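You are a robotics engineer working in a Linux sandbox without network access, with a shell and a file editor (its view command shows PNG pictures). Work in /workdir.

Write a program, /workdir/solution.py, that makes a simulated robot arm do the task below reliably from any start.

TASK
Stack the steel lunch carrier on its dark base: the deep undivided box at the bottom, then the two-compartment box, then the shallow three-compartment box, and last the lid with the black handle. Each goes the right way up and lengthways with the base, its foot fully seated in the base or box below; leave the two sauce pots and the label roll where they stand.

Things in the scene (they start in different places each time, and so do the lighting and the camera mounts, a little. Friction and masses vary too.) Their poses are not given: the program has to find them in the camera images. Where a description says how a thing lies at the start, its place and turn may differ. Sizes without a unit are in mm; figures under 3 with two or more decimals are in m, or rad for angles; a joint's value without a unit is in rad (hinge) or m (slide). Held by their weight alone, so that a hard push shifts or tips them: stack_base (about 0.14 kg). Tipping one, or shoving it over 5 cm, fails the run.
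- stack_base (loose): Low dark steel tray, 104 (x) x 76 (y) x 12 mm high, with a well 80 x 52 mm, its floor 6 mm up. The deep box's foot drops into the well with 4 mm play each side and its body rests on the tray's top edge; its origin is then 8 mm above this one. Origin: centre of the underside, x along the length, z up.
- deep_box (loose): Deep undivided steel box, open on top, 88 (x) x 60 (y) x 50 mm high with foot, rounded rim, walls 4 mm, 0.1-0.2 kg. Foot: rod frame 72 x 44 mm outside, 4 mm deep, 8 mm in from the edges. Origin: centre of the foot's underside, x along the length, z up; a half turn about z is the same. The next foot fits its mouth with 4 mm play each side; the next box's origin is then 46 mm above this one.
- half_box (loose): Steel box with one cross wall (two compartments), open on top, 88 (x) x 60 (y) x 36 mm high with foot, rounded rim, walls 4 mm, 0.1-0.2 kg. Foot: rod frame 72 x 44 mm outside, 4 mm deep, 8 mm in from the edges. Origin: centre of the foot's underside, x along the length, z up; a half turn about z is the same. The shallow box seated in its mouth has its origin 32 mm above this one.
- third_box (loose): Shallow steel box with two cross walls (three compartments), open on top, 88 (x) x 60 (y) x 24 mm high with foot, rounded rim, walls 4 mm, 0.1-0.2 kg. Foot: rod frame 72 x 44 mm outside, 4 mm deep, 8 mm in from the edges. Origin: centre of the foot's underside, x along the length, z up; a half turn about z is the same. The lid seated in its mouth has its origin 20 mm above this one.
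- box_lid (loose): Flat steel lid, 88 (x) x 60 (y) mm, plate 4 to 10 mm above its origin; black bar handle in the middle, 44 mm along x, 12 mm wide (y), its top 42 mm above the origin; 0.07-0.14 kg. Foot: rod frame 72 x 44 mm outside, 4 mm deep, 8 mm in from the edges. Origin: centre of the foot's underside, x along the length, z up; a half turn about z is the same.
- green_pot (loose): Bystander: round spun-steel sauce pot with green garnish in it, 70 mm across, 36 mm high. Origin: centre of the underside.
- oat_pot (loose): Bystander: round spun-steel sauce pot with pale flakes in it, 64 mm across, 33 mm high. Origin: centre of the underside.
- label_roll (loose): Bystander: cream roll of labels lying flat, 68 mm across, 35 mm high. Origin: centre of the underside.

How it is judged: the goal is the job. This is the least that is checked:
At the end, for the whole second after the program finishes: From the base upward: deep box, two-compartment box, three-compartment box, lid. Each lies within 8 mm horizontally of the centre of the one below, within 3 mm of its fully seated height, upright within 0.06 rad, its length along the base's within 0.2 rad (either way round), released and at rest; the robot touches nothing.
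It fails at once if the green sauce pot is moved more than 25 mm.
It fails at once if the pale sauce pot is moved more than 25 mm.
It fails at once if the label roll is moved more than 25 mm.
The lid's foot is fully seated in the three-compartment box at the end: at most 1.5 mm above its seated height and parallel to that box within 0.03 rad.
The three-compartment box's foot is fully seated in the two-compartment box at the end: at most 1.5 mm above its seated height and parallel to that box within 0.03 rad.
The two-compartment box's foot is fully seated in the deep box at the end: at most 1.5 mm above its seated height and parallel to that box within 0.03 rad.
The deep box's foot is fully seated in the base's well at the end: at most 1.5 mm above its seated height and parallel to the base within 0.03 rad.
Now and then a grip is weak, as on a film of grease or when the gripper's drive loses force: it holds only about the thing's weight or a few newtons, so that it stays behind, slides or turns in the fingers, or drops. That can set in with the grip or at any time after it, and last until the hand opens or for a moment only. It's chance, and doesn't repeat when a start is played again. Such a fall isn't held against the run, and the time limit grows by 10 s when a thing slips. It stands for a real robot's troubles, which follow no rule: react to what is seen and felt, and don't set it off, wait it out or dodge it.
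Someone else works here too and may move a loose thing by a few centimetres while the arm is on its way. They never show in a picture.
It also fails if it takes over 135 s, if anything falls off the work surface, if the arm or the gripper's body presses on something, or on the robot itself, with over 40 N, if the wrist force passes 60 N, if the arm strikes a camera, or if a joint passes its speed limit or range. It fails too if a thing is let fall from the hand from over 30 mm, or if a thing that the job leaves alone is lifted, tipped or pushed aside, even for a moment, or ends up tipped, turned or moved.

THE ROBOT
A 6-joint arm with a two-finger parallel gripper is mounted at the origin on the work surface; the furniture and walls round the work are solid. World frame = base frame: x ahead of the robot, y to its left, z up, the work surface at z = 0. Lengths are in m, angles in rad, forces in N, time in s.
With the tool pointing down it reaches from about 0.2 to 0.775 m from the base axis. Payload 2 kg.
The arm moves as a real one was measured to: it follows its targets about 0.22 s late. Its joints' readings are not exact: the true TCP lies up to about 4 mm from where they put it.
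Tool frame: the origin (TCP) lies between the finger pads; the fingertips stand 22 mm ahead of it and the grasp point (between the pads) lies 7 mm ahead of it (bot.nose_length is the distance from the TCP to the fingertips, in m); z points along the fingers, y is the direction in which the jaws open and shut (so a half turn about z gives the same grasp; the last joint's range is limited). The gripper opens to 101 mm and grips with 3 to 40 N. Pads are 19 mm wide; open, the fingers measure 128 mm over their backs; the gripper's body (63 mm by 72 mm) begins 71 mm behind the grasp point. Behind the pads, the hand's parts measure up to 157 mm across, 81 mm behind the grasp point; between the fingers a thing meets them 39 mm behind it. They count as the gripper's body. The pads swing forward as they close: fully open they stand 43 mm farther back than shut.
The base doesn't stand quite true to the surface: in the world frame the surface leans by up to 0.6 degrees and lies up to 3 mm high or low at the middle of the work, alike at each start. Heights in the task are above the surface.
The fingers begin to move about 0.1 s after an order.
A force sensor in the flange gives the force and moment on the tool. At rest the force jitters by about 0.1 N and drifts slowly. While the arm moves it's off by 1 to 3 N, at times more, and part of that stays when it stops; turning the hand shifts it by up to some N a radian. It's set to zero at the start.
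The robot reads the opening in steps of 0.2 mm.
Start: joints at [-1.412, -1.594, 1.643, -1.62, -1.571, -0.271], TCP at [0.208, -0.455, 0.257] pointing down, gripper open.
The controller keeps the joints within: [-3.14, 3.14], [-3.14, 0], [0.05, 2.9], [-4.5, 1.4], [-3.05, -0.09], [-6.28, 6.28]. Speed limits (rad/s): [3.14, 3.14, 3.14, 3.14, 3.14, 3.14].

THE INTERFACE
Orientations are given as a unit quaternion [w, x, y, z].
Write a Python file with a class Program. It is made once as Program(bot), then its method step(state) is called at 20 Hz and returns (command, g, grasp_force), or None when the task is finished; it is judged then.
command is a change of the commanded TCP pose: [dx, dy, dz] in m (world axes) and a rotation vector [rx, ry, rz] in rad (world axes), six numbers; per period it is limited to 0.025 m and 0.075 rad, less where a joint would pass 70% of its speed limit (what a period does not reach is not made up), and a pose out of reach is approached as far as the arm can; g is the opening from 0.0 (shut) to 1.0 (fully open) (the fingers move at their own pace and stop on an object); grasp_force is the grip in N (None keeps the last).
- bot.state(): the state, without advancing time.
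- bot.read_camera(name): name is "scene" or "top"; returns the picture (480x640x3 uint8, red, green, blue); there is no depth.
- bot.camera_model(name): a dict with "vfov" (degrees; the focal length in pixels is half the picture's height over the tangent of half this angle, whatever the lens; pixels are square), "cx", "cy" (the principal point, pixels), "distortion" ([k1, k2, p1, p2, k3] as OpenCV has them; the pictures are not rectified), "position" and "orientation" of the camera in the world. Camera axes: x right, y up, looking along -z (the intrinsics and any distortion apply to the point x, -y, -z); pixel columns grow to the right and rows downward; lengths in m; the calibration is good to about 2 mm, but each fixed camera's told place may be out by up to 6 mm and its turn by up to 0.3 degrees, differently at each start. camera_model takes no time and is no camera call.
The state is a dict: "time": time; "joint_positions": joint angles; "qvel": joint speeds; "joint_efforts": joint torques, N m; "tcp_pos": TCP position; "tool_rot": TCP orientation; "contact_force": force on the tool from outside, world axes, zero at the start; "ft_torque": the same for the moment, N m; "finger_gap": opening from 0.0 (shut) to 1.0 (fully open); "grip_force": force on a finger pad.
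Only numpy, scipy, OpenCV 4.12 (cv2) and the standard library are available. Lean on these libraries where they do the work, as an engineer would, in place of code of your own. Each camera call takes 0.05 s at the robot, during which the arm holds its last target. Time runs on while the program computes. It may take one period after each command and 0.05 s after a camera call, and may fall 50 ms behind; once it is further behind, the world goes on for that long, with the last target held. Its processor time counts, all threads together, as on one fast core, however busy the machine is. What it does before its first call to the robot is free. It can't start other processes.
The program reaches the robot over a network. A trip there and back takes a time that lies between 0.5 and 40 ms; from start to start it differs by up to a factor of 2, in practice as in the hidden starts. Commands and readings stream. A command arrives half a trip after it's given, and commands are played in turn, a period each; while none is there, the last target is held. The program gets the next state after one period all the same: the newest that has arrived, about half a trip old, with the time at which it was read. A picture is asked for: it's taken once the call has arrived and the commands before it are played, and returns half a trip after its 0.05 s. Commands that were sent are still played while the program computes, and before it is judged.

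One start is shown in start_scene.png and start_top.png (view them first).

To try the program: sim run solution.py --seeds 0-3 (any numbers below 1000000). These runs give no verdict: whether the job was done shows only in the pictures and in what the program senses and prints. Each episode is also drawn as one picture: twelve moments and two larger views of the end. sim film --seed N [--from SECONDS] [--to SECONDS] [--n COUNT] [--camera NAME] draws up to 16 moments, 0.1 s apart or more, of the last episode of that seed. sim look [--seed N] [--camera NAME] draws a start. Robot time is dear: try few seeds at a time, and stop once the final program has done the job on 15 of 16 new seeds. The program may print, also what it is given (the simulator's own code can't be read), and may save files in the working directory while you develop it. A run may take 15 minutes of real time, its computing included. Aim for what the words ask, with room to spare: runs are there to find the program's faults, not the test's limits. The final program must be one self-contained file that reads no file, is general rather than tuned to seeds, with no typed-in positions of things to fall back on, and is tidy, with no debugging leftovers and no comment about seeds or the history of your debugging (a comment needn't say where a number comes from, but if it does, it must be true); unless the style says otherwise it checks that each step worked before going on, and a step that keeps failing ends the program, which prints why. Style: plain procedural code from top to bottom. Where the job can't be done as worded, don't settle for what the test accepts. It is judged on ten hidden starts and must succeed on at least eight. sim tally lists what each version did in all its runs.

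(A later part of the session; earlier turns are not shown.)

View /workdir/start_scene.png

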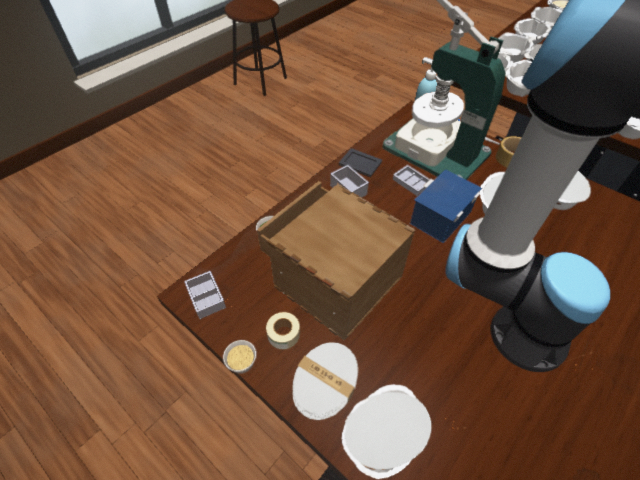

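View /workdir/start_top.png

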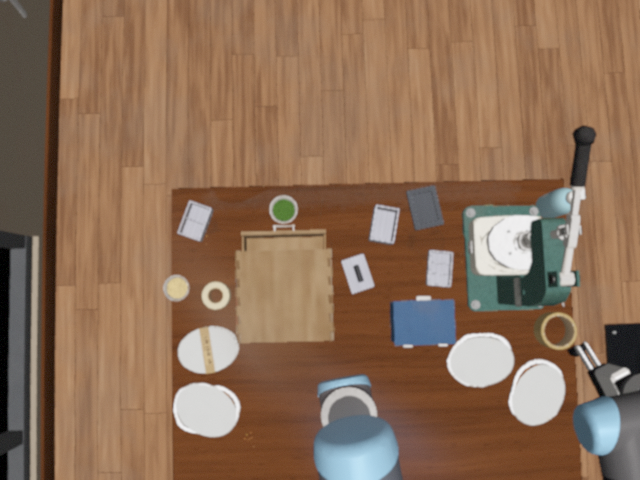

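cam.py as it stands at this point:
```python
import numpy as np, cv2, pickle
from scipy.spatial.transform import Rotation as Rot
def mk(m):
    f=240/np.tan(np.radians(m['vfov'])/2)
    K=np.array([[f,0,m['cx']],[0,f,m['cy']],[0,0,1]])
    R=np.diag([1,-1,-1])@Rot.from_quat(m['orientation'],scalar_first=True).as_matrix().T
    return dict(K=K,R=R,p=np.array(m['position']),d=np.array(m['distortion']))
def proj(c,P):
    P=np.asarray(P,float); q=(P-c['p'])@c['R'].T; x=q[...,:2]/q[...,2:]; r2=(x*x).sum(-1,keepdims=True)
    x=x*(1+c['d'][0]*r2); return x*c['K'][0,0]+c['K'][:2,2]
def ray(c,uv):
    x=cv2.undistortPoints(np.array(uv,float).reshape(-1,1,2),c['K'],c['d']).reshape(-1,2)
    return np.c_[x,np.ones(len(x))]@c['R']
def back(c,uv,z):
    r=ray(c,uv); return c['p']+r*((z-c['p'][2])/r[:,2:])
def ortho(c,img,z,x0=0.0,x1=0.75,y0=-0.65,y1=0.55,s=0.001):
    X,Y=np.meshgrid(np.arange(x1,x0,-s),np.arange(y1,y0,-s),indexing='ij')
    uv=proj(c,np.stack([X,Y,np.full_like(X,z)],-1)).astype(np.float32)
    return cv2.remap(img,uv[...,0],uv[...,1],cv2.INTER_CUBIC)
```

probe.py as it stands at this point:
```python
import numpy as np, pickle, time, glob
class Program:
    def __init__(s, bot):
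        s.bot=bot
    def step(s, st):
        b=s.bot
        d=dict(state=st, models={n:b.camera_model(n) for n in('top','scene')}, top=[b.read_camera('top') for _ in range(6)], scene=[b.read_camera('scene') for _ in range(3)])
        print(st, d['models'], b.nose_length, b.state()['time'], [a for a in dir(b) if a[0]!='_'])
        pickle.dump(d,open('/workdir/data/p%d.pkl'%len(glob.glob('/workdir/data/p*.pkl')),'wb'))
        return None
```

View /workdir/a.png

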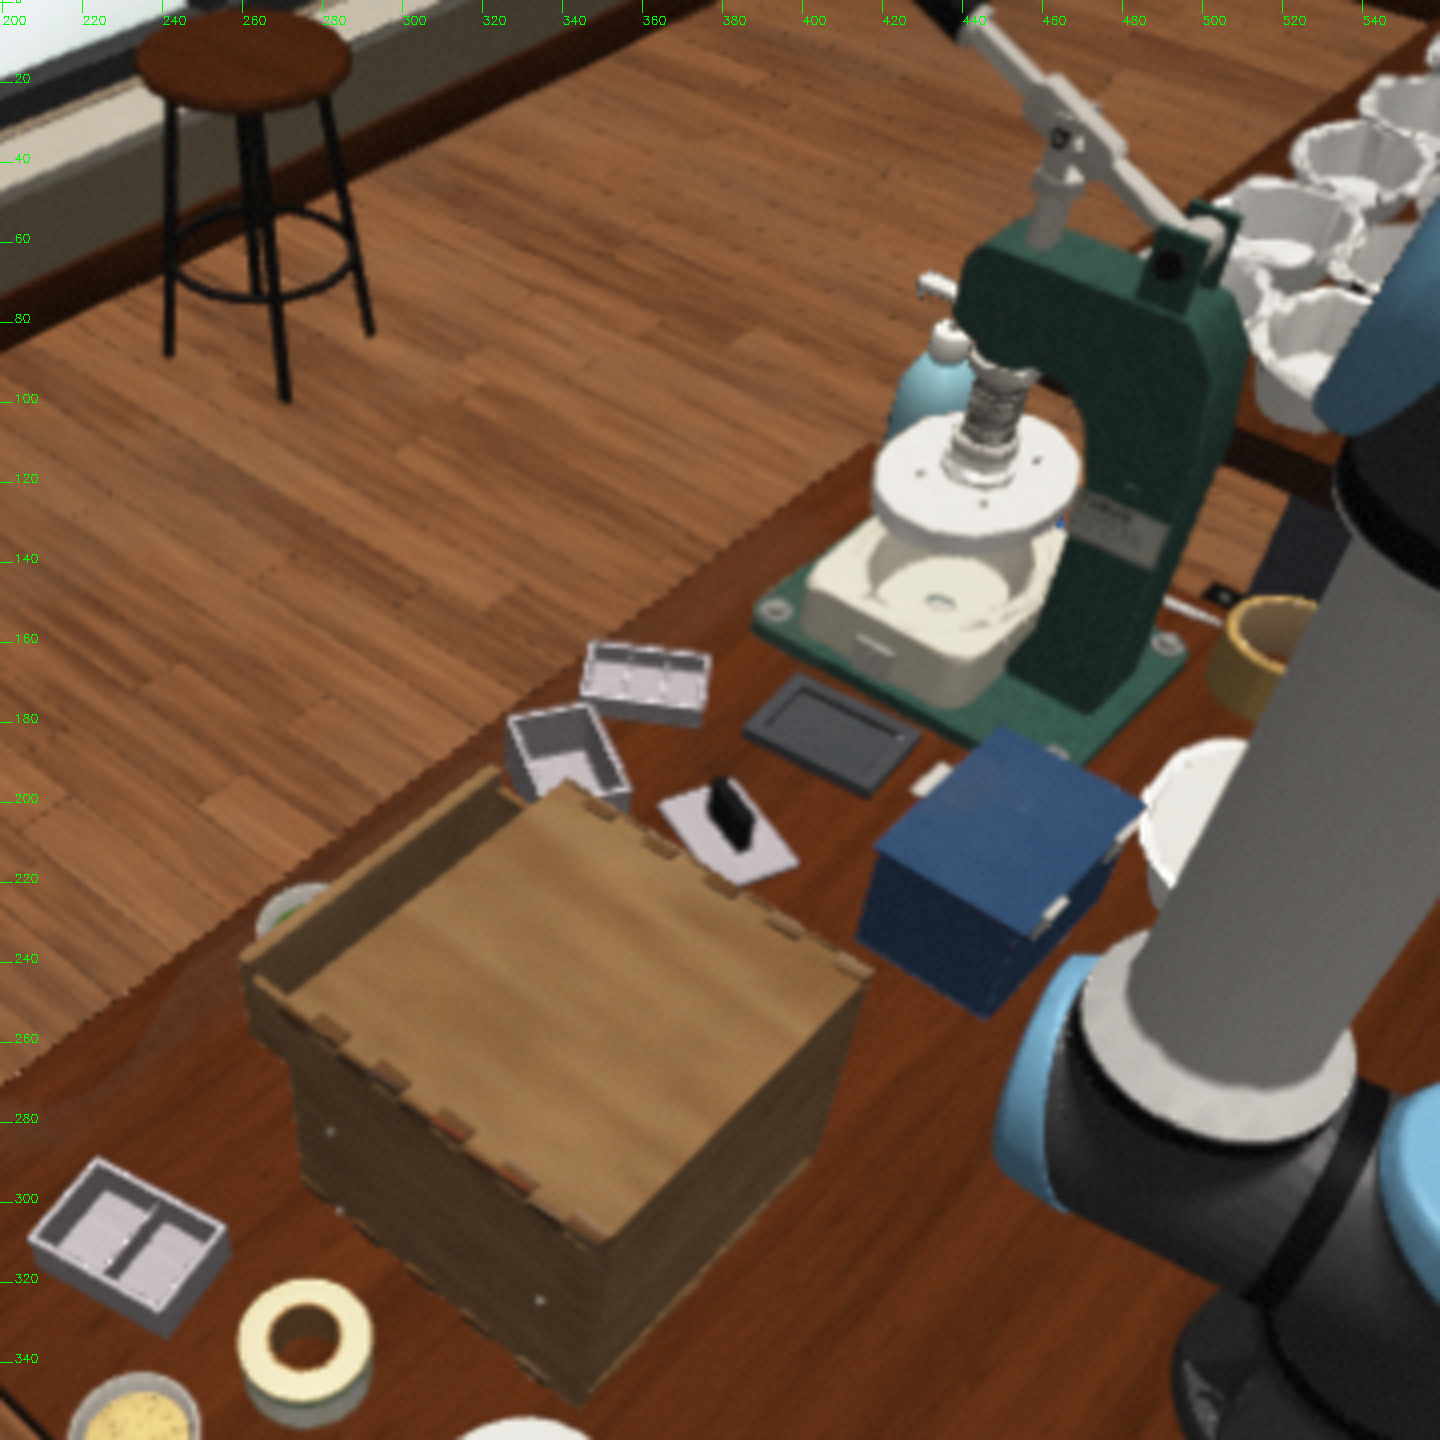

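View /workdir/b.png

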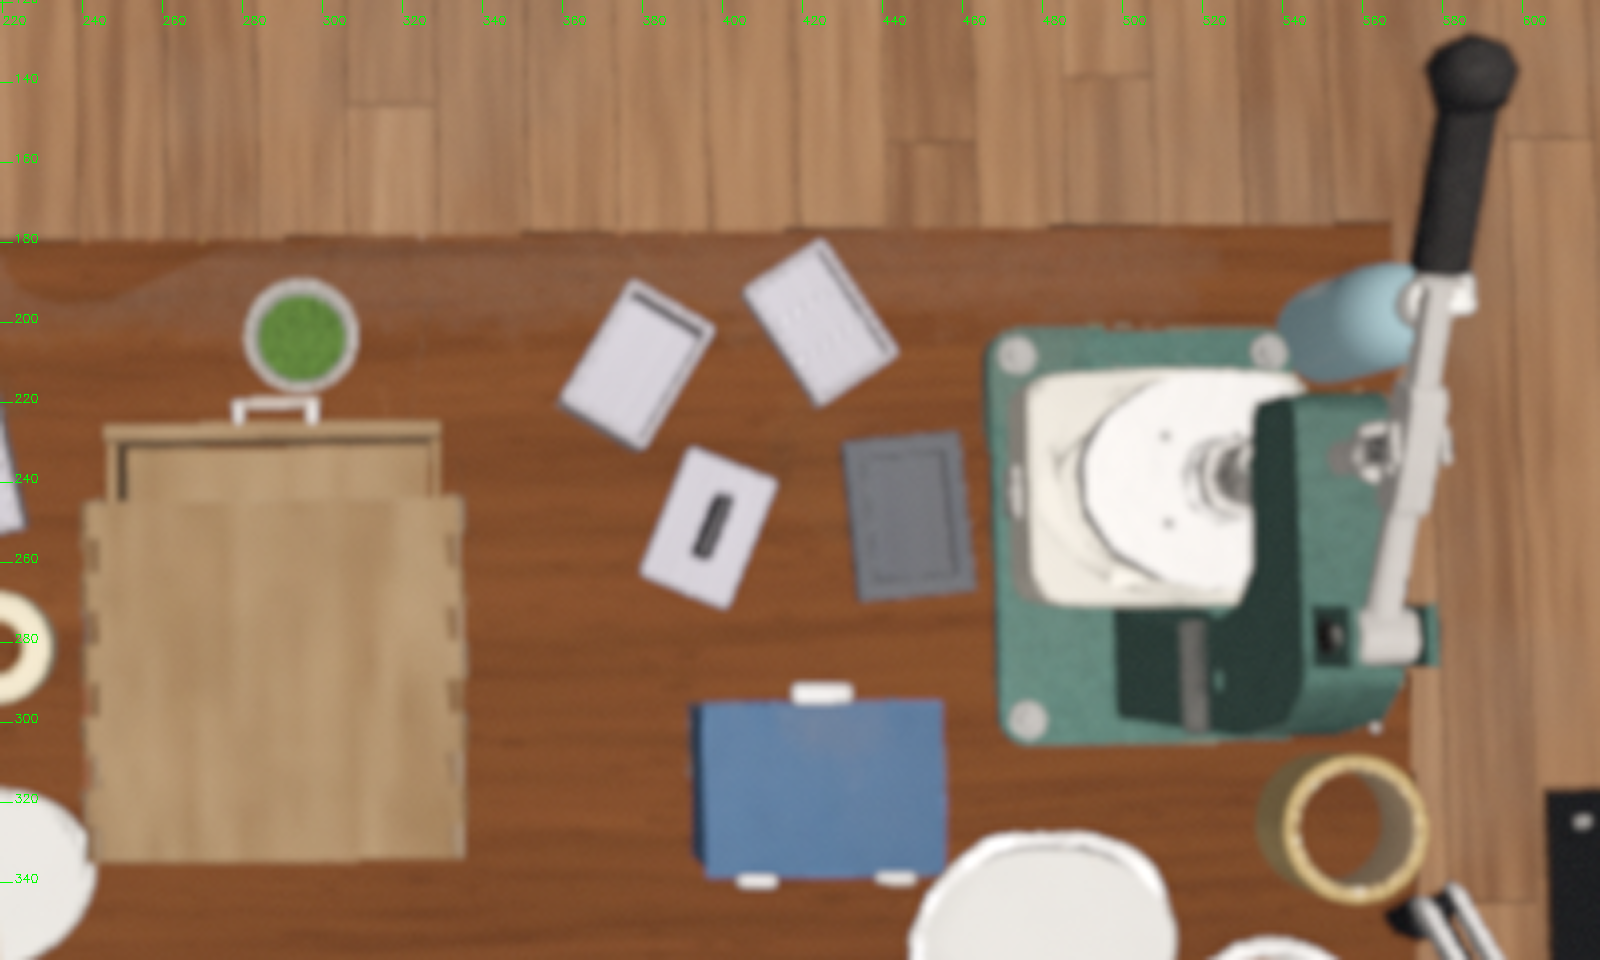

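```bash
cd /workdir; python3 -c "
from cam import *
d=pickle.load(open(f'data/p0.pkl','rb')); t=mk(d['models']['top']); s=mk(d['models']['scene'])
def tri(a,b):
    ra=ray(t,[(220+a[0]/4-.5,120+a[1]/4-.5)])[0]; rb=ray(s,[(200+b[0]/4-.5,b[1]/4-.5)])[0]
    k=np.linalg.lstsq(np.c_[ra,-rb],s['p']-t['p'],rcond=None)[0]; A=t['p']+k[0]*ra;B=s['p']+k[1]*rb; return A.round(3), round(np.linalg.norm(A-B),4)
for n,a,b in [('crate nr',(465,858),(872,972)),('crate nl',(86,863),(605,1243)),('crate fr',(463,495),(568,780)),('drawer r',(440,422),(492,767)),('drawer l',(104,427),(240,957)),('blue fl',(702,703),(875,845)),('blue fr',(943,700),(1003,727)),('blue nr',(947,875),(1147,803)),('bolt',(1016,354),(775,610)),('disc hole',(1165,436),(920,472)),('disc hole',(1168,523),(983,503)),('pivot',(1330,635),(1168,265)),('tray',(1035,378),(808,578)),('frame',(1295,397),(975,250)),('lever',(1440,275),(965,25)),('lid',(640,572),(738,885)),('base',(958,431),(800,675))]: print(n,*tri(a,b))
"
```

```text
crate nr [0.284 0.044 0.17 ] 0.0046
crate nl [0.284 0.258 0.173] 0.002
crate fr [0.491 0.042 0.165] 0.0025
drawer r [0.534 0.054 0.154] 0.0047
drawer l [0.533 0.248 0.156] 0.0038
blue fl [ 0.366 -0.105  0.09 ] 0.0026
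blue fr [ 0.366 -0.252  0.088] 0.0033
blue nr [ 0.26  -0.251  0.092] 0.0065
bolt [ 0.584 -0.323  0.019] 0.005
disc hole [ 0.521 -0.371  0.146] 0.0044
disc hole [ 0.47  -0.372  0.146] 0.005
pivot [ 0.408 -0.381  0.333] 0.0046
tray [ 0.565 -0.322  0.06 ] 0.0028
frame [ 0.53  -0.383  0.297] 0.0033
lever [ 0.576 -0.405  0.408] 0.0092
lid [ 0.447 -0.077  0.016] 0.0059
base [ 0.536 -0.287  0.008] 0.0028
```

```bash
cd /workdir; cat > exp1.py <<'E'
import numpy as np, pickle
from scipy.spatial.transform import Rotation as Rot
def R(yaw,tilt=0): return Rot.from_euler('z',yaw)*Rot.from_euler('y',-tilt)*Rot.from_euler('x',np.pi)
class Program:
    def __init__(s,bot):
        s.bot=bot; s.gen=None; s.log=[]; s.pics={}; s.g=1.; s.tag=''
    def step(s,st):
        s.st=st
        if s.gen is None:
            s.p=st['tcp_pos'].copy(); s.r=Rot.from_quat(st['tool_rot'],scalar_first=True); s.gen=s.main()
        c=next(s.gen,None)
        s.log.append(dict(st,cmd=s.p.copy(),g=s.g,tag=s.tag))
        if c is None:
            pickle.dump(dict(log=s.log,pics=s.pics,models={n:s.bot.camera_model(n) for n in('top','scene')}),open('/workdir/data/e1.pkl','wb')); return None
        return c,s.g,30
    def go(s,p,r=None,v=.25,settle=8):
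        r=s.r if r is None else r; d=np.array(p)-s.p; w=(r*s.r.inv()).as_rotvec()
        n=int(max(np.linalg.norm(d)/v,np.linalg.norm(w)/.8,.3)*1.5/.05)
        u=np.linspace(0,1,n+1); u=u*u*(3-2*u)
        for k in np.diff(u):
            s.p=s.p+d*k; yield np.r_[d*k,w*k]
        s.r=r
        yield from s.wait(settle)
    def wait(s,n):
        for _ in range(n): yield np.zeros(6)
    def pic(s,n): s.pics[n]=(s.bot.read_camera('top'),s.bot.read_camera('scene'),s.st)
    def touch(s,tag,v=.012):
        yield from s.wait(3)
        s.tag=tag; f0=s.st['contact_force'][2]
        while s.st['contact_force'][2]-f0<4 and s.p[2]>-.04:
            s.p=s.p+[0,0,-v*.05]; yield np.array([0,0,-v*.05,0,0,0])
        z=s.st['tcp_pos'].copy(); print(tag,z.round(4),s.p.round(4),s.st['finger_gap'],s.st['contact_force'].round(1))
        d=z[2]-s.p[2]; s.p=s.p+[0,0,d]; yield np.array([0,0,d,0,0,0])
        yield from s.wait(8); s.tag=''
    def main(s):
        s.pic('start')
        yield from s.go([.3,-.03,.27],R(0),settle=0)
        yield from s.go([.55,0,.35],R(0,1.3))
        for g in (1,.85,.7,.6,.3,.12,0):
            s.g=g; yield from s.wait(12); s.pic('h%.2f'%g)
        for n,p in (('a',[.48,-.125,.09]),('b',[.6,-.08,.1]),('c',[.52,.36,.1])):
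            s.g=.6
            yield from s.go([p[0],p[1],.23],R(0),settle=0)
            yield from s.go(p); s.pic(n+'0')
            yield from s.go(p,R(0,.4)); s.pic(n+'1')
            yield from s.go([p[0],p[1],.23],R(0),settle=0)
        s.g=0
        yield from s.go([.61,.3,.23],R(0),settle=0)
        yield from s.go([.61,.3,.035]); yield from s.touch('left0')
        yield from s.go([.61,.3,.23],settle=0)
        yield from s.go([.4,.15,.23],settle=0)
        yield from s.go([.4,.15,.205]); yield from s.touch('crate0')
        for g,z in((.3,.2),(.6,.195),(.8,.185),(1,.165)):
            yield from s.go([.4,.15,z+.005],settle=0); s.g=g; yield from s.wait(8); yield from s.go([.4,.15,z-.004]); yield from s.touch('crate%.1f'%g)
        yield from s.go([.4,.15,.23],settle=0); s.g=0
        yield from s.go([.4,-.05,.23],settle=0)
        yield from s.go([.4,-.05,.035]); yield from s.touch('mid0')
        yield from s.go([.4,-.05,.1],settle=0)
        yield from s.go([.6,-.01,.1],settle=0)
        yield from s.go([.62,.01,.035]); yield from s.touch('far0')
        yield from s.go([.62,.01,.1],settle=0)
        yield from s.go([.4,-.24,.15],settle=0)
        yield from s.go([.41,-.22,.035]); yield from s.touch('right0')
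        yield from s.go([.41,-.22,.15],settle=0)
E
sim run exp1.py --seeds 3
```

```text
seed 3: stopped at 53.76 s: the force at the wrist passed 60 N (53.76 s)
  peaks (forces smoothed over 0.04 s; joint_speed as a share of its limit): {'wrist_N': 61.96, 'joint_speed': 0.51}; upsets: ['deep_box was moved 25 mm at 12.0 s']
  printed:
    left0 [0.61  0.3   0.023] [0.61 0.3  0.02] 0.0 [-4.9 -1.3  9.9]
    crate0 [0.4    0.15   0.1925] [0.4    0.15   0.1894] 0.0 [-5.1 -0.6 13. ]
    crate0.3 [0.4    0.15   0.1894] [0.4    0.15   0.1864] 0.3009722222222222 [-4.  -0.1 10.7]
    crate0.6 [0.4001 0.15   0.1811] [0.4    0.15   0.1778] 0.6004166666666667 [-8.2  0.9 17. ]
    crate0.8 [0.4001 0.15   0.1711] [0.4    0.15   0.1678] 0.8005555555555556 [-7.1  1.2 14.7]
    crate1.0 [0.4    0.15   0.1496] [0.4    0.15   0.1466] 1.0006944444444446 [-3.2  1.2  7.5]
    mid0 [ 0.4    -0.0501  0.0243] [ 0.4    -0.05    0.0212] 0.0 [-9.1  2.7 22. ]
seed 3 drawn, picture: /workdir/pics/film_5_3.png
1 run
```

View /workdir/pics/film_5_3.png

```bash
cd /workdir; sim film --seed 3 --from 4 --to 24 --n 16 --camera top; sim film --seed 3 --from 52 --to 54 --n 4 --camera scene
```

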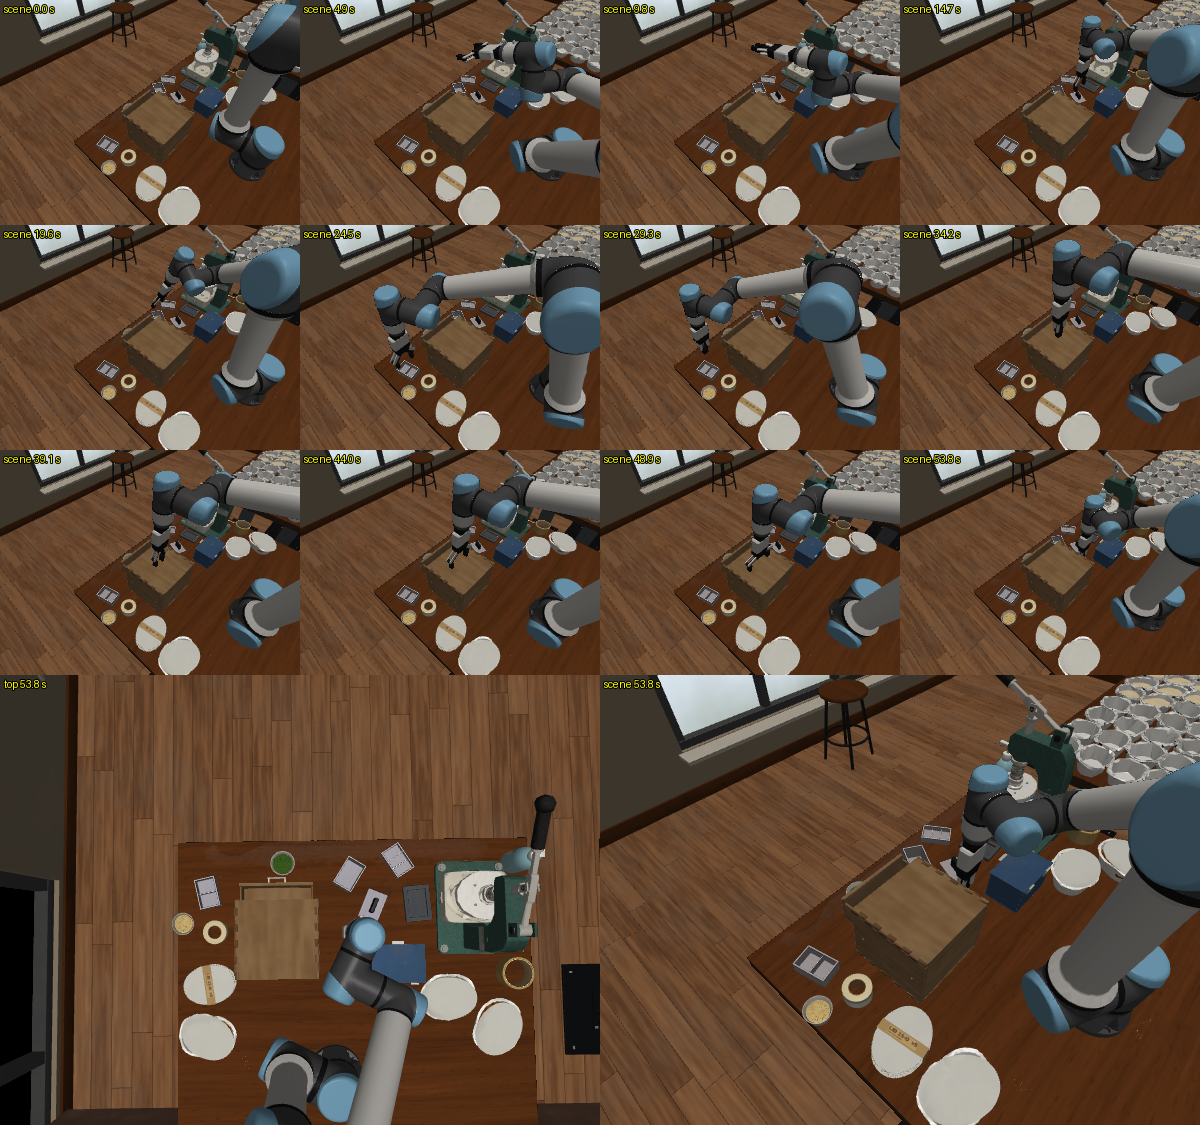

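```text
picture: /workdir/pics/part_0_3.png
picture: /workdir/pics/part_1_3.png
```

View /workdir/pics/part_0_3.png

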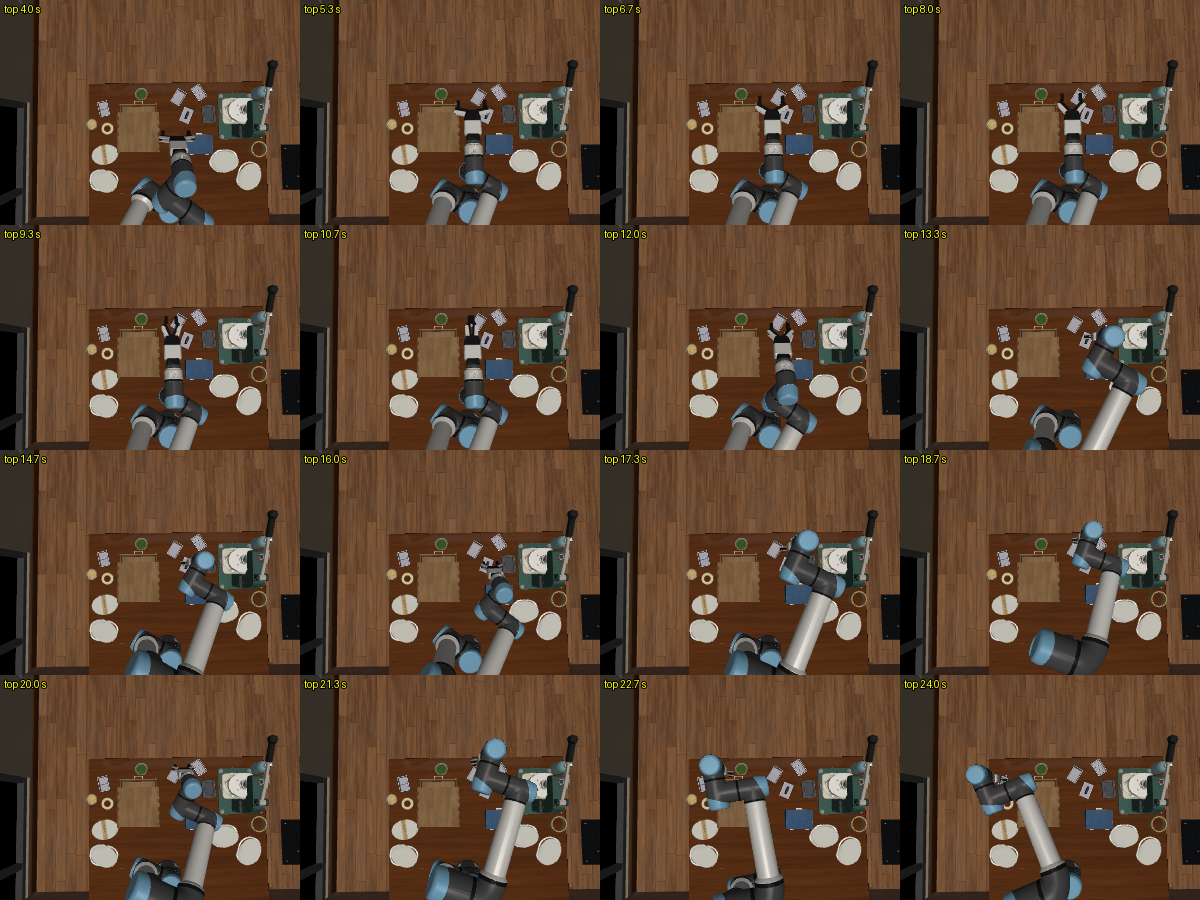

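```bash
cd /workdir; cat > probe.py <<'E'
import numpy as np, pickle
class Program:
    def __init__(s, bot):
        s.bot=bot
    def step(s, st):
        b=s.bot
        d=dict(models={n:b.camera_model(n) for n in('top','scene')}, top=[b.read_camera('top') for _ in range(2)], scene=[b.read_camera('scene')])
        k=int(d['models']['top']['position'][0]*1e6); print(k)
        pickle.dump(d,open('/workdir/data/q%d.pkl'%k,'wb'))
        return None
E
sim run probe.py --seeds 5-24 > probe.log; python3 - <<'E'
import re,os
t=open('/workdir/probe.log').read()
for s,k in re.findall(r'seed (\d+): ran.*?printed:\s+(\d+)',t,re.S): os.rename(f'/workdir/data/q{k}.pkl',f'/workdir/data/s{s}.pkl')
for p,s in((0,3),(1,1),(2,2),(3,4)): os.rename(f'/workdir/data/p{p}.pkl',f'/workdir/data/s{s}.pkl')
E
python3 - <<'E'
s=open('/workdir/exp1.py').read()
s=s[:s.index('    def main')].replace('return c,s.g,30','return c,s.g,s.f').replace("s.tag=''\n    def step","s.tag=''; s.f=15\n    def step")
s+='''    def save(s): pickle.dump(dict(log=s.log,pics=s.pics,models={n:s.bot.camera_model(n) for n in('top','scene')}),open('/workdir/data/e1.pkl','wb'))
    def main(s):
        s.pic('start')
        yield from s.go([.3,-.03,.27],R(0),settle=0)
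        yield from s.go([.46,.13,.3],R(0,1.5))
        for g in (1,.75,.68,.6,.45,.12,0):
            s.g=g; yield from s.wait(10); s.pic('h%.2f'%g)
        yield from s.go([.42,.1,.28],R(0,.5),settle=0)
        for n,p,z in (('c',[.45,.37,.1],.25),('b',[.53,-.04,.1],.25),('d',[.41,-.24,.12],.15),('a',[.41,-.12,.1],.15)):
            yield from s.go([s.p[0],s.p[1],z],settle=0)
            yield from s.go([p[0],p[1],z],settle=0)
            yield from s.go(p); s.pic(n)
        s.tag='step'; s.p=s.p+[0,0,.004]; yield np.array([0,0,.004,0,0,0]); yield from s.wait(14); s.tag=''
        s.g=.5
        yield from s.go([.4745,-.1245,.09],R(-.39),settle=0)
        yield from s.go([.4745,-.1245,.043]); s.tag='grip'; s.g=0; yield from s.wait(20); s.tag='lift'
        yield from s.go([.4745,-.1245,.052],settle=12); s.save()
        s.tag='press'
        for _ in range(28): s.p=s.p+[0,0,-.0005]; yield np.array([0,0,-.0005,0,0,0])
        yield from s.wait(10); s.save(); s.g=.4; s.tag='open'; yield from s.wait(12); s.tag=''
        yield from s.go([.4745,-.1245,.15],settle=0)
        yield from s.go([.36,-.21,.15],R(0)); s.pic('hover')
'''
open('/workdir/exp1.py','w').write(s)
E
sim run exp1.py --seeds 3
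```

```text
seed 3: ran (36.05 s)
  peaks (forces smoothed over 0.04 s; joint_speed as a share of its limit): {'wrist_N': 44.76, 'joint_speed': 0.69}; upsets: ['deep_box was moved 25 mm at 18.5 s']
seed 3 drawn, picture: /workdir/pics/film_26_3.png
1 run
```

```bash
cd /workdir; python3 -c "
from cam import *
d=pickle.load(open('data/e1.pkl','rb')); c=mk(d['models']['top'])
o=[]
for k,(t,s,st) in d['pics'].items():
    if k[0]=='h' and k!='hover':
        a=ortho(c,t[...,::-1].copy(),.3,.29,.51,.03,.23,.0005)
        for y in range(0,400,40): cv2.line(a,(y,0),(y,440),(0,255,0),1)
        for y in range(0,440,40): cv2.line(a,(0,y),(400,y),(0,255,0),1)
        cv2.putText(a,k,(5,20),0,.6,(255,255,255)); o.append(a)
o.append(o[0]*0)
cv2.imwrite('a.png',np.vstack([np.hstack(o[:4]),np.hstack(o[4:])]))
o=[]
for k in list('cbda')+['hover','start']:
    t,s,st=d['pics'][k]; R=Rot.from_quat(st['tool_rot'],scalar_first=True); tip=st['tcp_pos']+R.apply([0,0,.022]); u,v=proj(c,tip); print(k,tip,u,v)
    x0,y0=min(int(u)-45,549),min(int(v)-55,389); a=cv2.resize(t[y0:y0+90,x0:x0+90,::-1],None,fx=6,fy=6,interpolation=cv2.INTER_CUBIC); cv2.circle(a,(int((u-x0+.5)*6),int((v-y0+.5)*6)),3,(0,0,255),-1); o.append(a)
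cv2.imwrite('b.png',np.vstack([np.hstack(o[:3]),np.hstack(o[3:])]))
for l in d['log']:
    if l['tag']: print(l['tag'],'%.3f cmd %.2f z %.2f gap %.1f grip %.1f'%(l['time'],l['cmd'][2]*1e3,l['tcp_pos'][2]*1e3,l['finger_gap']*101,l['grip_force']),l['contact_force'].round(1),l['ft_torque'].round(2))
print(back(c,[(220+1083/4-.5,120+480/4-.5)],.146))
"
```

View /workdir/a.png

View /workdir/b.png

```text
c [0.45991118 0.36927932 0.08168345] 200.59503239835635 259.1091461470912
b [ 0.5399411  -0.04075506  0.08183607] 367.19996380254224 224.43974908649284
d [ 0.41990322 -0.24069707  0.1013175 ] 451.51411077345335 272.34775547031626
a [ 0.41991219 -0.12079425  0.08182043] 400.69490957371295 272.94671150943856
hover [ 0.36043685 -0.21000641  0.12789859] 442.03511241752676 297.84173530161945
start [ 0.20834626 -0.45451642  0.23499387] 567.4251169555565 369.25428145691626
step 25.308 cmd 104.00 z 101.19 gap -0.0 grip 0.0 [-1.1 -0.3 -0.3] [-0.    0.87 -0.01]
step 25.525 cmd 104.00 z 100.07 gap -0.0 grip 0.0 [-0.8 -0.1 -0.4] [0.01 0.85 0.  ]
step 25.575 cmd 104.00 z 100.04 gap -0.0 grip 0.0 [-1.2 -0.  -0.7] [-0.    0.87 -0.01]
step 25.625 cmd 104.00 z 100.36 gap -0.0 grip 0.0 [-0.9 -0.4 -0.3] [-0.    0.86 -0.01]
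step 25.675 cmd 104.00 z 101.18 gap -0.0 grip 0.0 [-0.9 -0.5 -0.1] [ 0.    0.84 -0.01]
step 25.725 cmd 104.00 z 101.98 gap -0.0 grip 0.0 [-1.4 -0.1 -0.4] [ 0.01  0.85 -0.01]
step 25.775 cmd 104.00 z 102.58 gap -0.0 grip 0.0 [-1.2  0.1 -0.3] [ 0.01  0.86 -0.01]
step 25.825 cmd 104.00 z 103.01 gap -0.0 grip 0.0 [-0.8 -0.  -0.6] [0.   0.86 0.  ]
step 25.875 cmd 104.00 z 103.31 gap -0.0 grip 0.0 [-1.1 -0.1 -0.6] [ 0.01  0.84 -0.  ]
step 25.925 cmd 104.00 z 103.50 gap -0.0 grip 0.0 [-0.8 -0.1 -0.6] [-0.01  0.85 -0.  ]
step 25.975 cmd 104.00 z 103.63 gap -0.0 grip 0.0 [-0.8 -0.3 -1.1] [-0.    0.86 -0.01]
step 26.025 cmd 104.00 z 103.72 gap -0.0 grip 0.0 [-0.7  0.  -1.2] [-0.01  0.85 -0.01]
step 26.075 cmd 104.00 z 103.78 gap -0.0 grip 0.0 [-1.1 -0.1 -1. ] [ 0.    0.86 -0.01]
step 26.125 cmd 104.00 z 103.81 gap -0.0 grip 0.0 [-1.   0.1 -0.9] [ 0.    0.86 -0.02]
step 26.175 cmd 104.00 z 103.83 gap -0.0 grip 0.0 [-0.7  0.2 -0.9] [ 0.    0.86 -0.  ]
grip 28.175 cmd 43.00 z 44.13 gap 50.5 grip 0.0 [-0.5  0.2 -0.5] [0.   0.01 0.  ]
grip 28.225 cmd 43.00 z 43.68 gap 50.5 grip 0.0 [-0.7 -0.4 -0.7] [-0.01  0.    0.  ]
grip 28.275 cmd 43.00 z 43.39 gap 50.5 grip 0.0 [-0.9 -0.3 -0.3] [-0.01  0.   -0.01]
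grip 28.325 cmd 43.00 z 43.20 gap 49.4 grip 0.0 [-0.6 -0.3 -0.3] [-0.02 -0.01  0.  ]
grip 28.375 cmd 43.00 z 43.08 gap 43.4 grip 0.0 [-0.6 -0.2 -0.4] [-0.01 -0.01  0.01]
grip 28.425 cmd 43.00 z 43.01 gap 37.0 grip 0.0 [-0.3 -0.1 -0.2] [-0.01  0.01 -0.01]
grip 28.475 cmd 43.00 z 42.95 gap 30.6 grip 0.0 [-0.4  0.  -0.3] [-0.02 -0.01 -0.01]
grip 28.525 cmd 43.00 z 42.94 gap 24.2 grip 0.3 [0.3 1.2 0.1] [ 0.32 -0.17 -0.  ]
grip 28.575 cmd 43.00 z 42.93 gap 17.9 grip 0.2 [ 0.1  0.5 -0.1] [ 0.14 -0.07 -0.01]
grip 28.625 cmd 43.00 z 42.91 gap 11.7 grip 8.2 [-2.4  0.5 10.3] [-0.15  0.69 -0.01]
grip 28.675 cmd 43.00 z 43.02 gap 11.6 grip 13.0 [-0.5  0.2  1.7] [-0.    0.08 -0.01]
grip 28.725 cmd 43.00 z 43.03 gap 11.6 grip 13.0 [-0.7  0.3  2.1] [ 0.02  0.09 -0.01]
grip 28.775 cmd 43.00 z 43.03 gap 11.6 grip 13.0 [-0.5  0.2  2.1] [ 0.02  0.09 -0.01]
grip 28.825 cmd 43.00 z 43.03 gap 11.6 grip 13.0 [-0.7  0.6  2. ] [ 0.02  0.09 -0.01]
grip 28.875 cmd 43.00 z 43.03 gap 11.6 grip 13.0 [-0.7  0.2  2.2] [ 0.03  0.11 -0.01]
grip 28.925 cmd 43.00 z 43.03 gap 11.6 grip 13.0 [-0.7  0.2  2.2] [ 0.02  0.11 -0.  ]
grip 28.975 cmd 43.00 z 43.03 gap 11.6 grip 13.0 [-0.9  0.4  2.1] [ 0.02  0.1  -0.01]
grip 29.025 cmd 43.00 z 43.03 gap 11.6 grip 13.1 [-0.5  0.5  1.9] [ 0.02  0.11 -0.02]
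grip 29.075 cmd 43.00 z 43.02 gap 11.6 grip 13.1 [-0.8  0.3  2. ] [ 0.03  0.11 -0.  ]
grip 29.125 cmd 43.00 z 43.03 gap 11.6 grip 13.1 [-0.7  0.3  2.1] [ 0.03  0.09 -0.01]
lift 29.175 cmd 43.39 z 43.02 gap 11.6 grip 13.1 [-0.6  0.1  2. ] [ 0.04  0.11 -0.02]
lift 29.225 cmd 44.41 z 43.02 gap 11.6 grip 13.1 [-0.7  0.5  2.1] [ 0.03  0.1  -0.  ]
lift 29.275 cmd 45.85 z 43.03 gap 11.6 grip 13.0 [-0.6  0.1  2. ] [ 0.02  0.09 -0.02]
lift 29.325 cmd 47.50 z 43.06 gap 11.6 grip 12.9 [-0.2 -0.   0.5] [-0.09 -0.07 -0.01]
lift 29.375 cmd 49.15 z 43.14 gap 11.6 grip 13.0 [-0.4 -0.  -1.4] [-0.01 -0.01 -0.01]
lift 29.425 cmd 50.59 z 43.50 gap 11.6 grip 13.0 [-0.4  0.4 -1.5] [-0.02 -0.   -0.  ]
lift 29.475 cmd 51.61 z 44.22 gap 11.6 grip 13.0 [-0.4  0.3 -1.9] [-0.01 -0.01 -0.  ]
lift 29.525 cmd 52.00 z 45.22 gap 11.6 grip 13.0 [-0.4  0.1 -2.1] [-0.01  0.   -0.  ]
lift 29.575 cmd 52.00 z 46.42 gap 11.6 grip 13.0 [-0.6  0.7 -1.9] [-0.    0.    0.01]
lift 29.625 cmd 52.00 z 47.67 gap 11.6 grip 13.0 [-0.2  0.2 -2.4] [ 0. -0.  0.]
lift 29.675 cmd 52.00 z 48.83 gap 11.6 grip 13.0 [-0.   0.5 -1.9] [-0.01 -0.   -0.01]
lift 29.725 cmd 52.00 z 49.75 gap 11.6 grip 13.0 [-0.6  0.4 -1.7] [-0.02  0.   -0.  ]
lift 29.775 cmd 52.00 z 50.42 gap 11.6 grip 13.0 [-0.3  0.6 -1.9] [-0.01  0.   -0.  ]
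lift 29.825 cmd 52.00 z 50.89 gap 11.6 grip 13.0 [-0.8  0.2 -2. ] [-0.01  0.   -0.  ]
lift 29.875 cmd 52.00 z 51.20 gap 11.6 grip 13.0 [-0.5  0.2 -1.6] [-0.01 -0.01 -0.  ]
lift 29.925 cmd 52.00 z 51.40 gap 11.6 grip 13.0 [-0.  -0.2 -1.6] [-0.02  0.01 -0.01]
lift 29.975 cmd 52.00 z 51.54 gap 11.6 grip 13.0 [-0.7  0.3 -1.5] [-0.01  0.01 -0.01]
lift 30.025 cmd 52.00 z 51.63 gap 11.6 grip 13.0 [-0.6  0.3 -1.6] [-0.01 -0.   -0.  ]
lift 30.075 cmd 52.00 z 51.69 gap 11.6 grip 13.0 [-0.4  0.2 -1.6] [-0.01  0.   -0.01]
lift 30.125 cmd 52.00 z 51.71 gap 11.6 grip 13.0 [-0.6  0.1 -1.6] [-0.01  0.   -0.  ]
press 30.175 cmd 51.50 z 51.74 gap 11.6 grip 13.0 [-0.3  0.2 -1.5] [-0.01 -0.    0.  ]
press 30.225 cmd 51.00 z 51.75 gap 11.6 grip 13.0 [-0.4 -0.1 -1.7] [-0.01  0.   -0.01]
press 30.275 cmd 50.50 z 51.76 gap 11.6 grip 13.0 [-0.4 -0.1 -1.6] [-0.01  0.    0.01]
press 30.325 cmd 50.00 z 51.71 gap 11.6 grip 13.0 [-0.3  0.  -1.6] [-0.   -0.01  0.  ]
press 30.375 cmd 49.50 z 51.56 gap 11.6 grip 13.0 [-0.3  0.1 -1.8] [-0.    0.01 -0.01]
press 30.425 cmd 49.00 z 51.30 gap 11.6 grip 13.0 [-0.3 -0.2 -1.6] [-0.02  0.01 -0.  ]
press 30.475 cmd 48.50 z 50.96 gap 11.6 grip 13.0 [-0.4 -0.4 -1.9] [-0.01  0.    0.01]
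press 30.525 cmd 48.00 z 50.57 gap 11.6 grip 13.0 [-0.7 -0.  -2. ] [-0.02  0.    0.  ]
press 30.575 cmd 47.50 z 50.14 gap 11.6 grip 13.0 [-0.7 -0.3 -1.6] [-0.01  0.01 -0.01]
press 30.625 cmd 47.00 z 49.69 gap 11.6 grip 13.0 [-0.5 -0.1 -1.4] [-0.03 -0.   -0.  ]
press 30.675 cmd 46.50 z 49.22 gap 11.6 grip 13.0 [-0.7  0.2 -1.5] [-0.01  0.01 -0.  ]
press 30.725 cmd 46.00 z 48.74 gap 11.6 grip 13.0 [-0.7 -0.  -1.1] [-0.02 -0.01 -0.  ]
press 30.775 cmd 45.50 z 48.25 gap 11.6 grip 13.0 [-0.5  0.1 -1. ] [-0.01  0.01 -0.01]
press 30.825 cmd 45.00 z 47.76 gap 11.6 grip 13.0 [-0.7  0.4 -0.9] [-0.01  0.    0.  ]
press 30.875 cmd 44.50 z 47.27 gap 11.6 grip 13.0 [-0.5  0.1 -1.1] [-0.01 -0.01  0.01]
press 30.925 cmd 44.00 z 46.78 gap 11.6 grip 13.0 [-0.7  0.1 -1.1] [-0.02  0.    0.  ]
press 30.975 cmd 43.50 z 46.28 gap 11.6 grip 13.0 [-0.8  0.3 -0.5] [-0.02  0.    0.01]
press 31.025 cmd 43.00 z 45.78 gap 11.6 grip 13.0 [-0.8  0.4 -1. ] [-0.01  0.   -0.  ]
press 31.075 cmd 42.50 z 45.27 gap 11.6 grip 13.0 [-0.1  0.  -1.1] [-0.02  0.01  0.  ]
press 31.125 cmd 42.00 z 44.78 gap 11.6 grip 13.0 [-0.7  0.2 -1.2] [-0.01 -0.   -0.  ]
press 31.175 cmd 41.50 z 44.28 gap 11.6 grip 13.0 [-0.6  0.1 -1.1] [-0.01 -0.01 -0.01]
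press 31.225 cmd 41.00 z 43.78 gap 11.6 grip 13.0 [-0.5  0.  -1.3] [-0.02 -0.   -0.01]
press 31.275 cmd 40.50 z 43.28 gap 11.6 grip 13.0 [-0.7  0.1 -1.3] [-0.01  0.    0.  ]
press 31.325 cmd 40.00 z 42.92 gap 11.6 grip 14.4 [-2.6  1.   9.5] [ 0.37  0.72 -0.02]
press 31.375 cmd 39.50 z 42.83 gap 11.6 grip 15.4 [-4.2  2.4 16.4] [ 0.64  1.28 -0.02]
press 31.425 cmd 39.00 z 42.74 gap 11.6 grip 16.5 [-6.1  3.1 23.9] [ 0.92  1.83 -0.03]
press 31.475 cmd 38.50 z 42.64 gap 11.6 grip 17.5 [-7.7  4.3 30.4] [ 1.2   2.26 -0.  ]
press 31.525 cmd 38.00 z 42.52 gap 11.6 grip 18.2 [-8.8  5.9 35. ] [ 1.44  2.67 -0.01]
press 31.575 cmd 38.00 z 42.27 gap 11.6 grip 18.5 [-8.7  4.7 36.9] [ 1.38  2.57 -0.03]
press 31.625 cmd 38.00 z 41.92 gap 11.6 grip 18.9 [-8.7  4.9 37.8] [ 1.36  2.49 -0.01]
press 31.675 cmd 38.00 z 41.54 gap 11.6 grip 19.2 [-8.1  5.  38.6] [ 1.34  2.36 -0.01]
press 31.725 cmd 38.00 z 41.18 gap 11.6 grip 19.5 [-7.5  4.6 39.5] [ 1.34  2.26 -0.01]
press 31.775 cmd 38.00 z 40.91 gap 11.6 grip 19.8 [-7.9  4.3 40.1] [ 1.32  2.21 -0.02]
press 31.825 cmd 38.00 z 40.73 gap 11.6 grip 20.0 [-7.8  4.3 40.2] [ 1.33  2.18 -0.02]
press 31.875 cmd 38.00 z 40.60 gap 11.6 grip 20.1 [-7.6  4.6 40.6] [ 1.33  2.17 -0.02]
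press 31.925 cmd 38.00 z 40.51 gap 11.6 grip 20.2 [-7.8  4.6 40.5] [ 1.34  2.17 -0.02]
press 31.975 cmd 38.00 z 40.46 gap 11.6 grip 20.3 [-7.8  5.1 41.8] [ 1.41  2.28 -0.01]
press 32.025 cmd 38.00 z 40.44 gap 11.6 grip 20.2 [-8.4  5.  42.8] [ 1.49  2.44 -0.01]
open 32.075 cmd 38.00 z 40.44 gap 11.6 grip 20.2 [-8.6  5.4 43.1] [ 1.51  2.5  -0.02]
open 32.125 cmd 38.00 z 40.44 gap 11.6 grip 20.1 [-8.8  4.9 43.4] [ 1.53  2.54 -0.01]
open 32.175 cmd 38.00 z 40.44 gap 11.6 grip 20.1 [-9.   5.1 43.6] [ 1.54  2.56 -0.02]
open 32.225 cmd 38.00 z 40.29 gap 12.8 grip 0.0 [-0.5 -0.1  0.6] [0.07 0.   0.  ]
open 32.275 cmd 38.00 z 38.67 gap 18.7 grip 0.0 [-0.8  0.2 -0.9] [ 0.01  0.07 -0.  ]
open 32.325 cmd 38.00 z 38.12 gap 25.0 grip 0.0 [-0.9 -0.4 -0.8] [-0.01  0.03 -0.01]
open 32.375 cmd 38.00 z 37.96 gap 31.5 grip 0.0 [-1.5 -0.5 -0.3] [-0.    0.02 -0.01]
open 32.425 cmd 38.00 z 37.90 gap 37.8 grip 0.0 [-1.2 -0.4 -0.4] [-0.01  0.01 -0.  ]
open 32.475 cmd 38.00 z 37.89 gap 40.3 grip 0.0 [-1.1 -0.5 -0.1] [-0.01  0.01 -0.01]
open 32.525 cmd 38.00 z 37.88 gap 40.4 grip 0.0 [-1.1 -0.4 -0.4] [-0.02  0.02 -0.01]
open 32.575 cmd 38.00 z 37.87 gap 40.4 grip 0.0 [-1.1 -0.6 -0.2] [-0.01  0.01 -0.01]
open 32.625 cmd 38.00 z 37.87 gap 40.4 grip 0.0 [-1.2 -0.5 -0.3] [-0.02  0.02 -0.  ]
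[[ 0.49587246 -0.32216354  0.146     ]]
```

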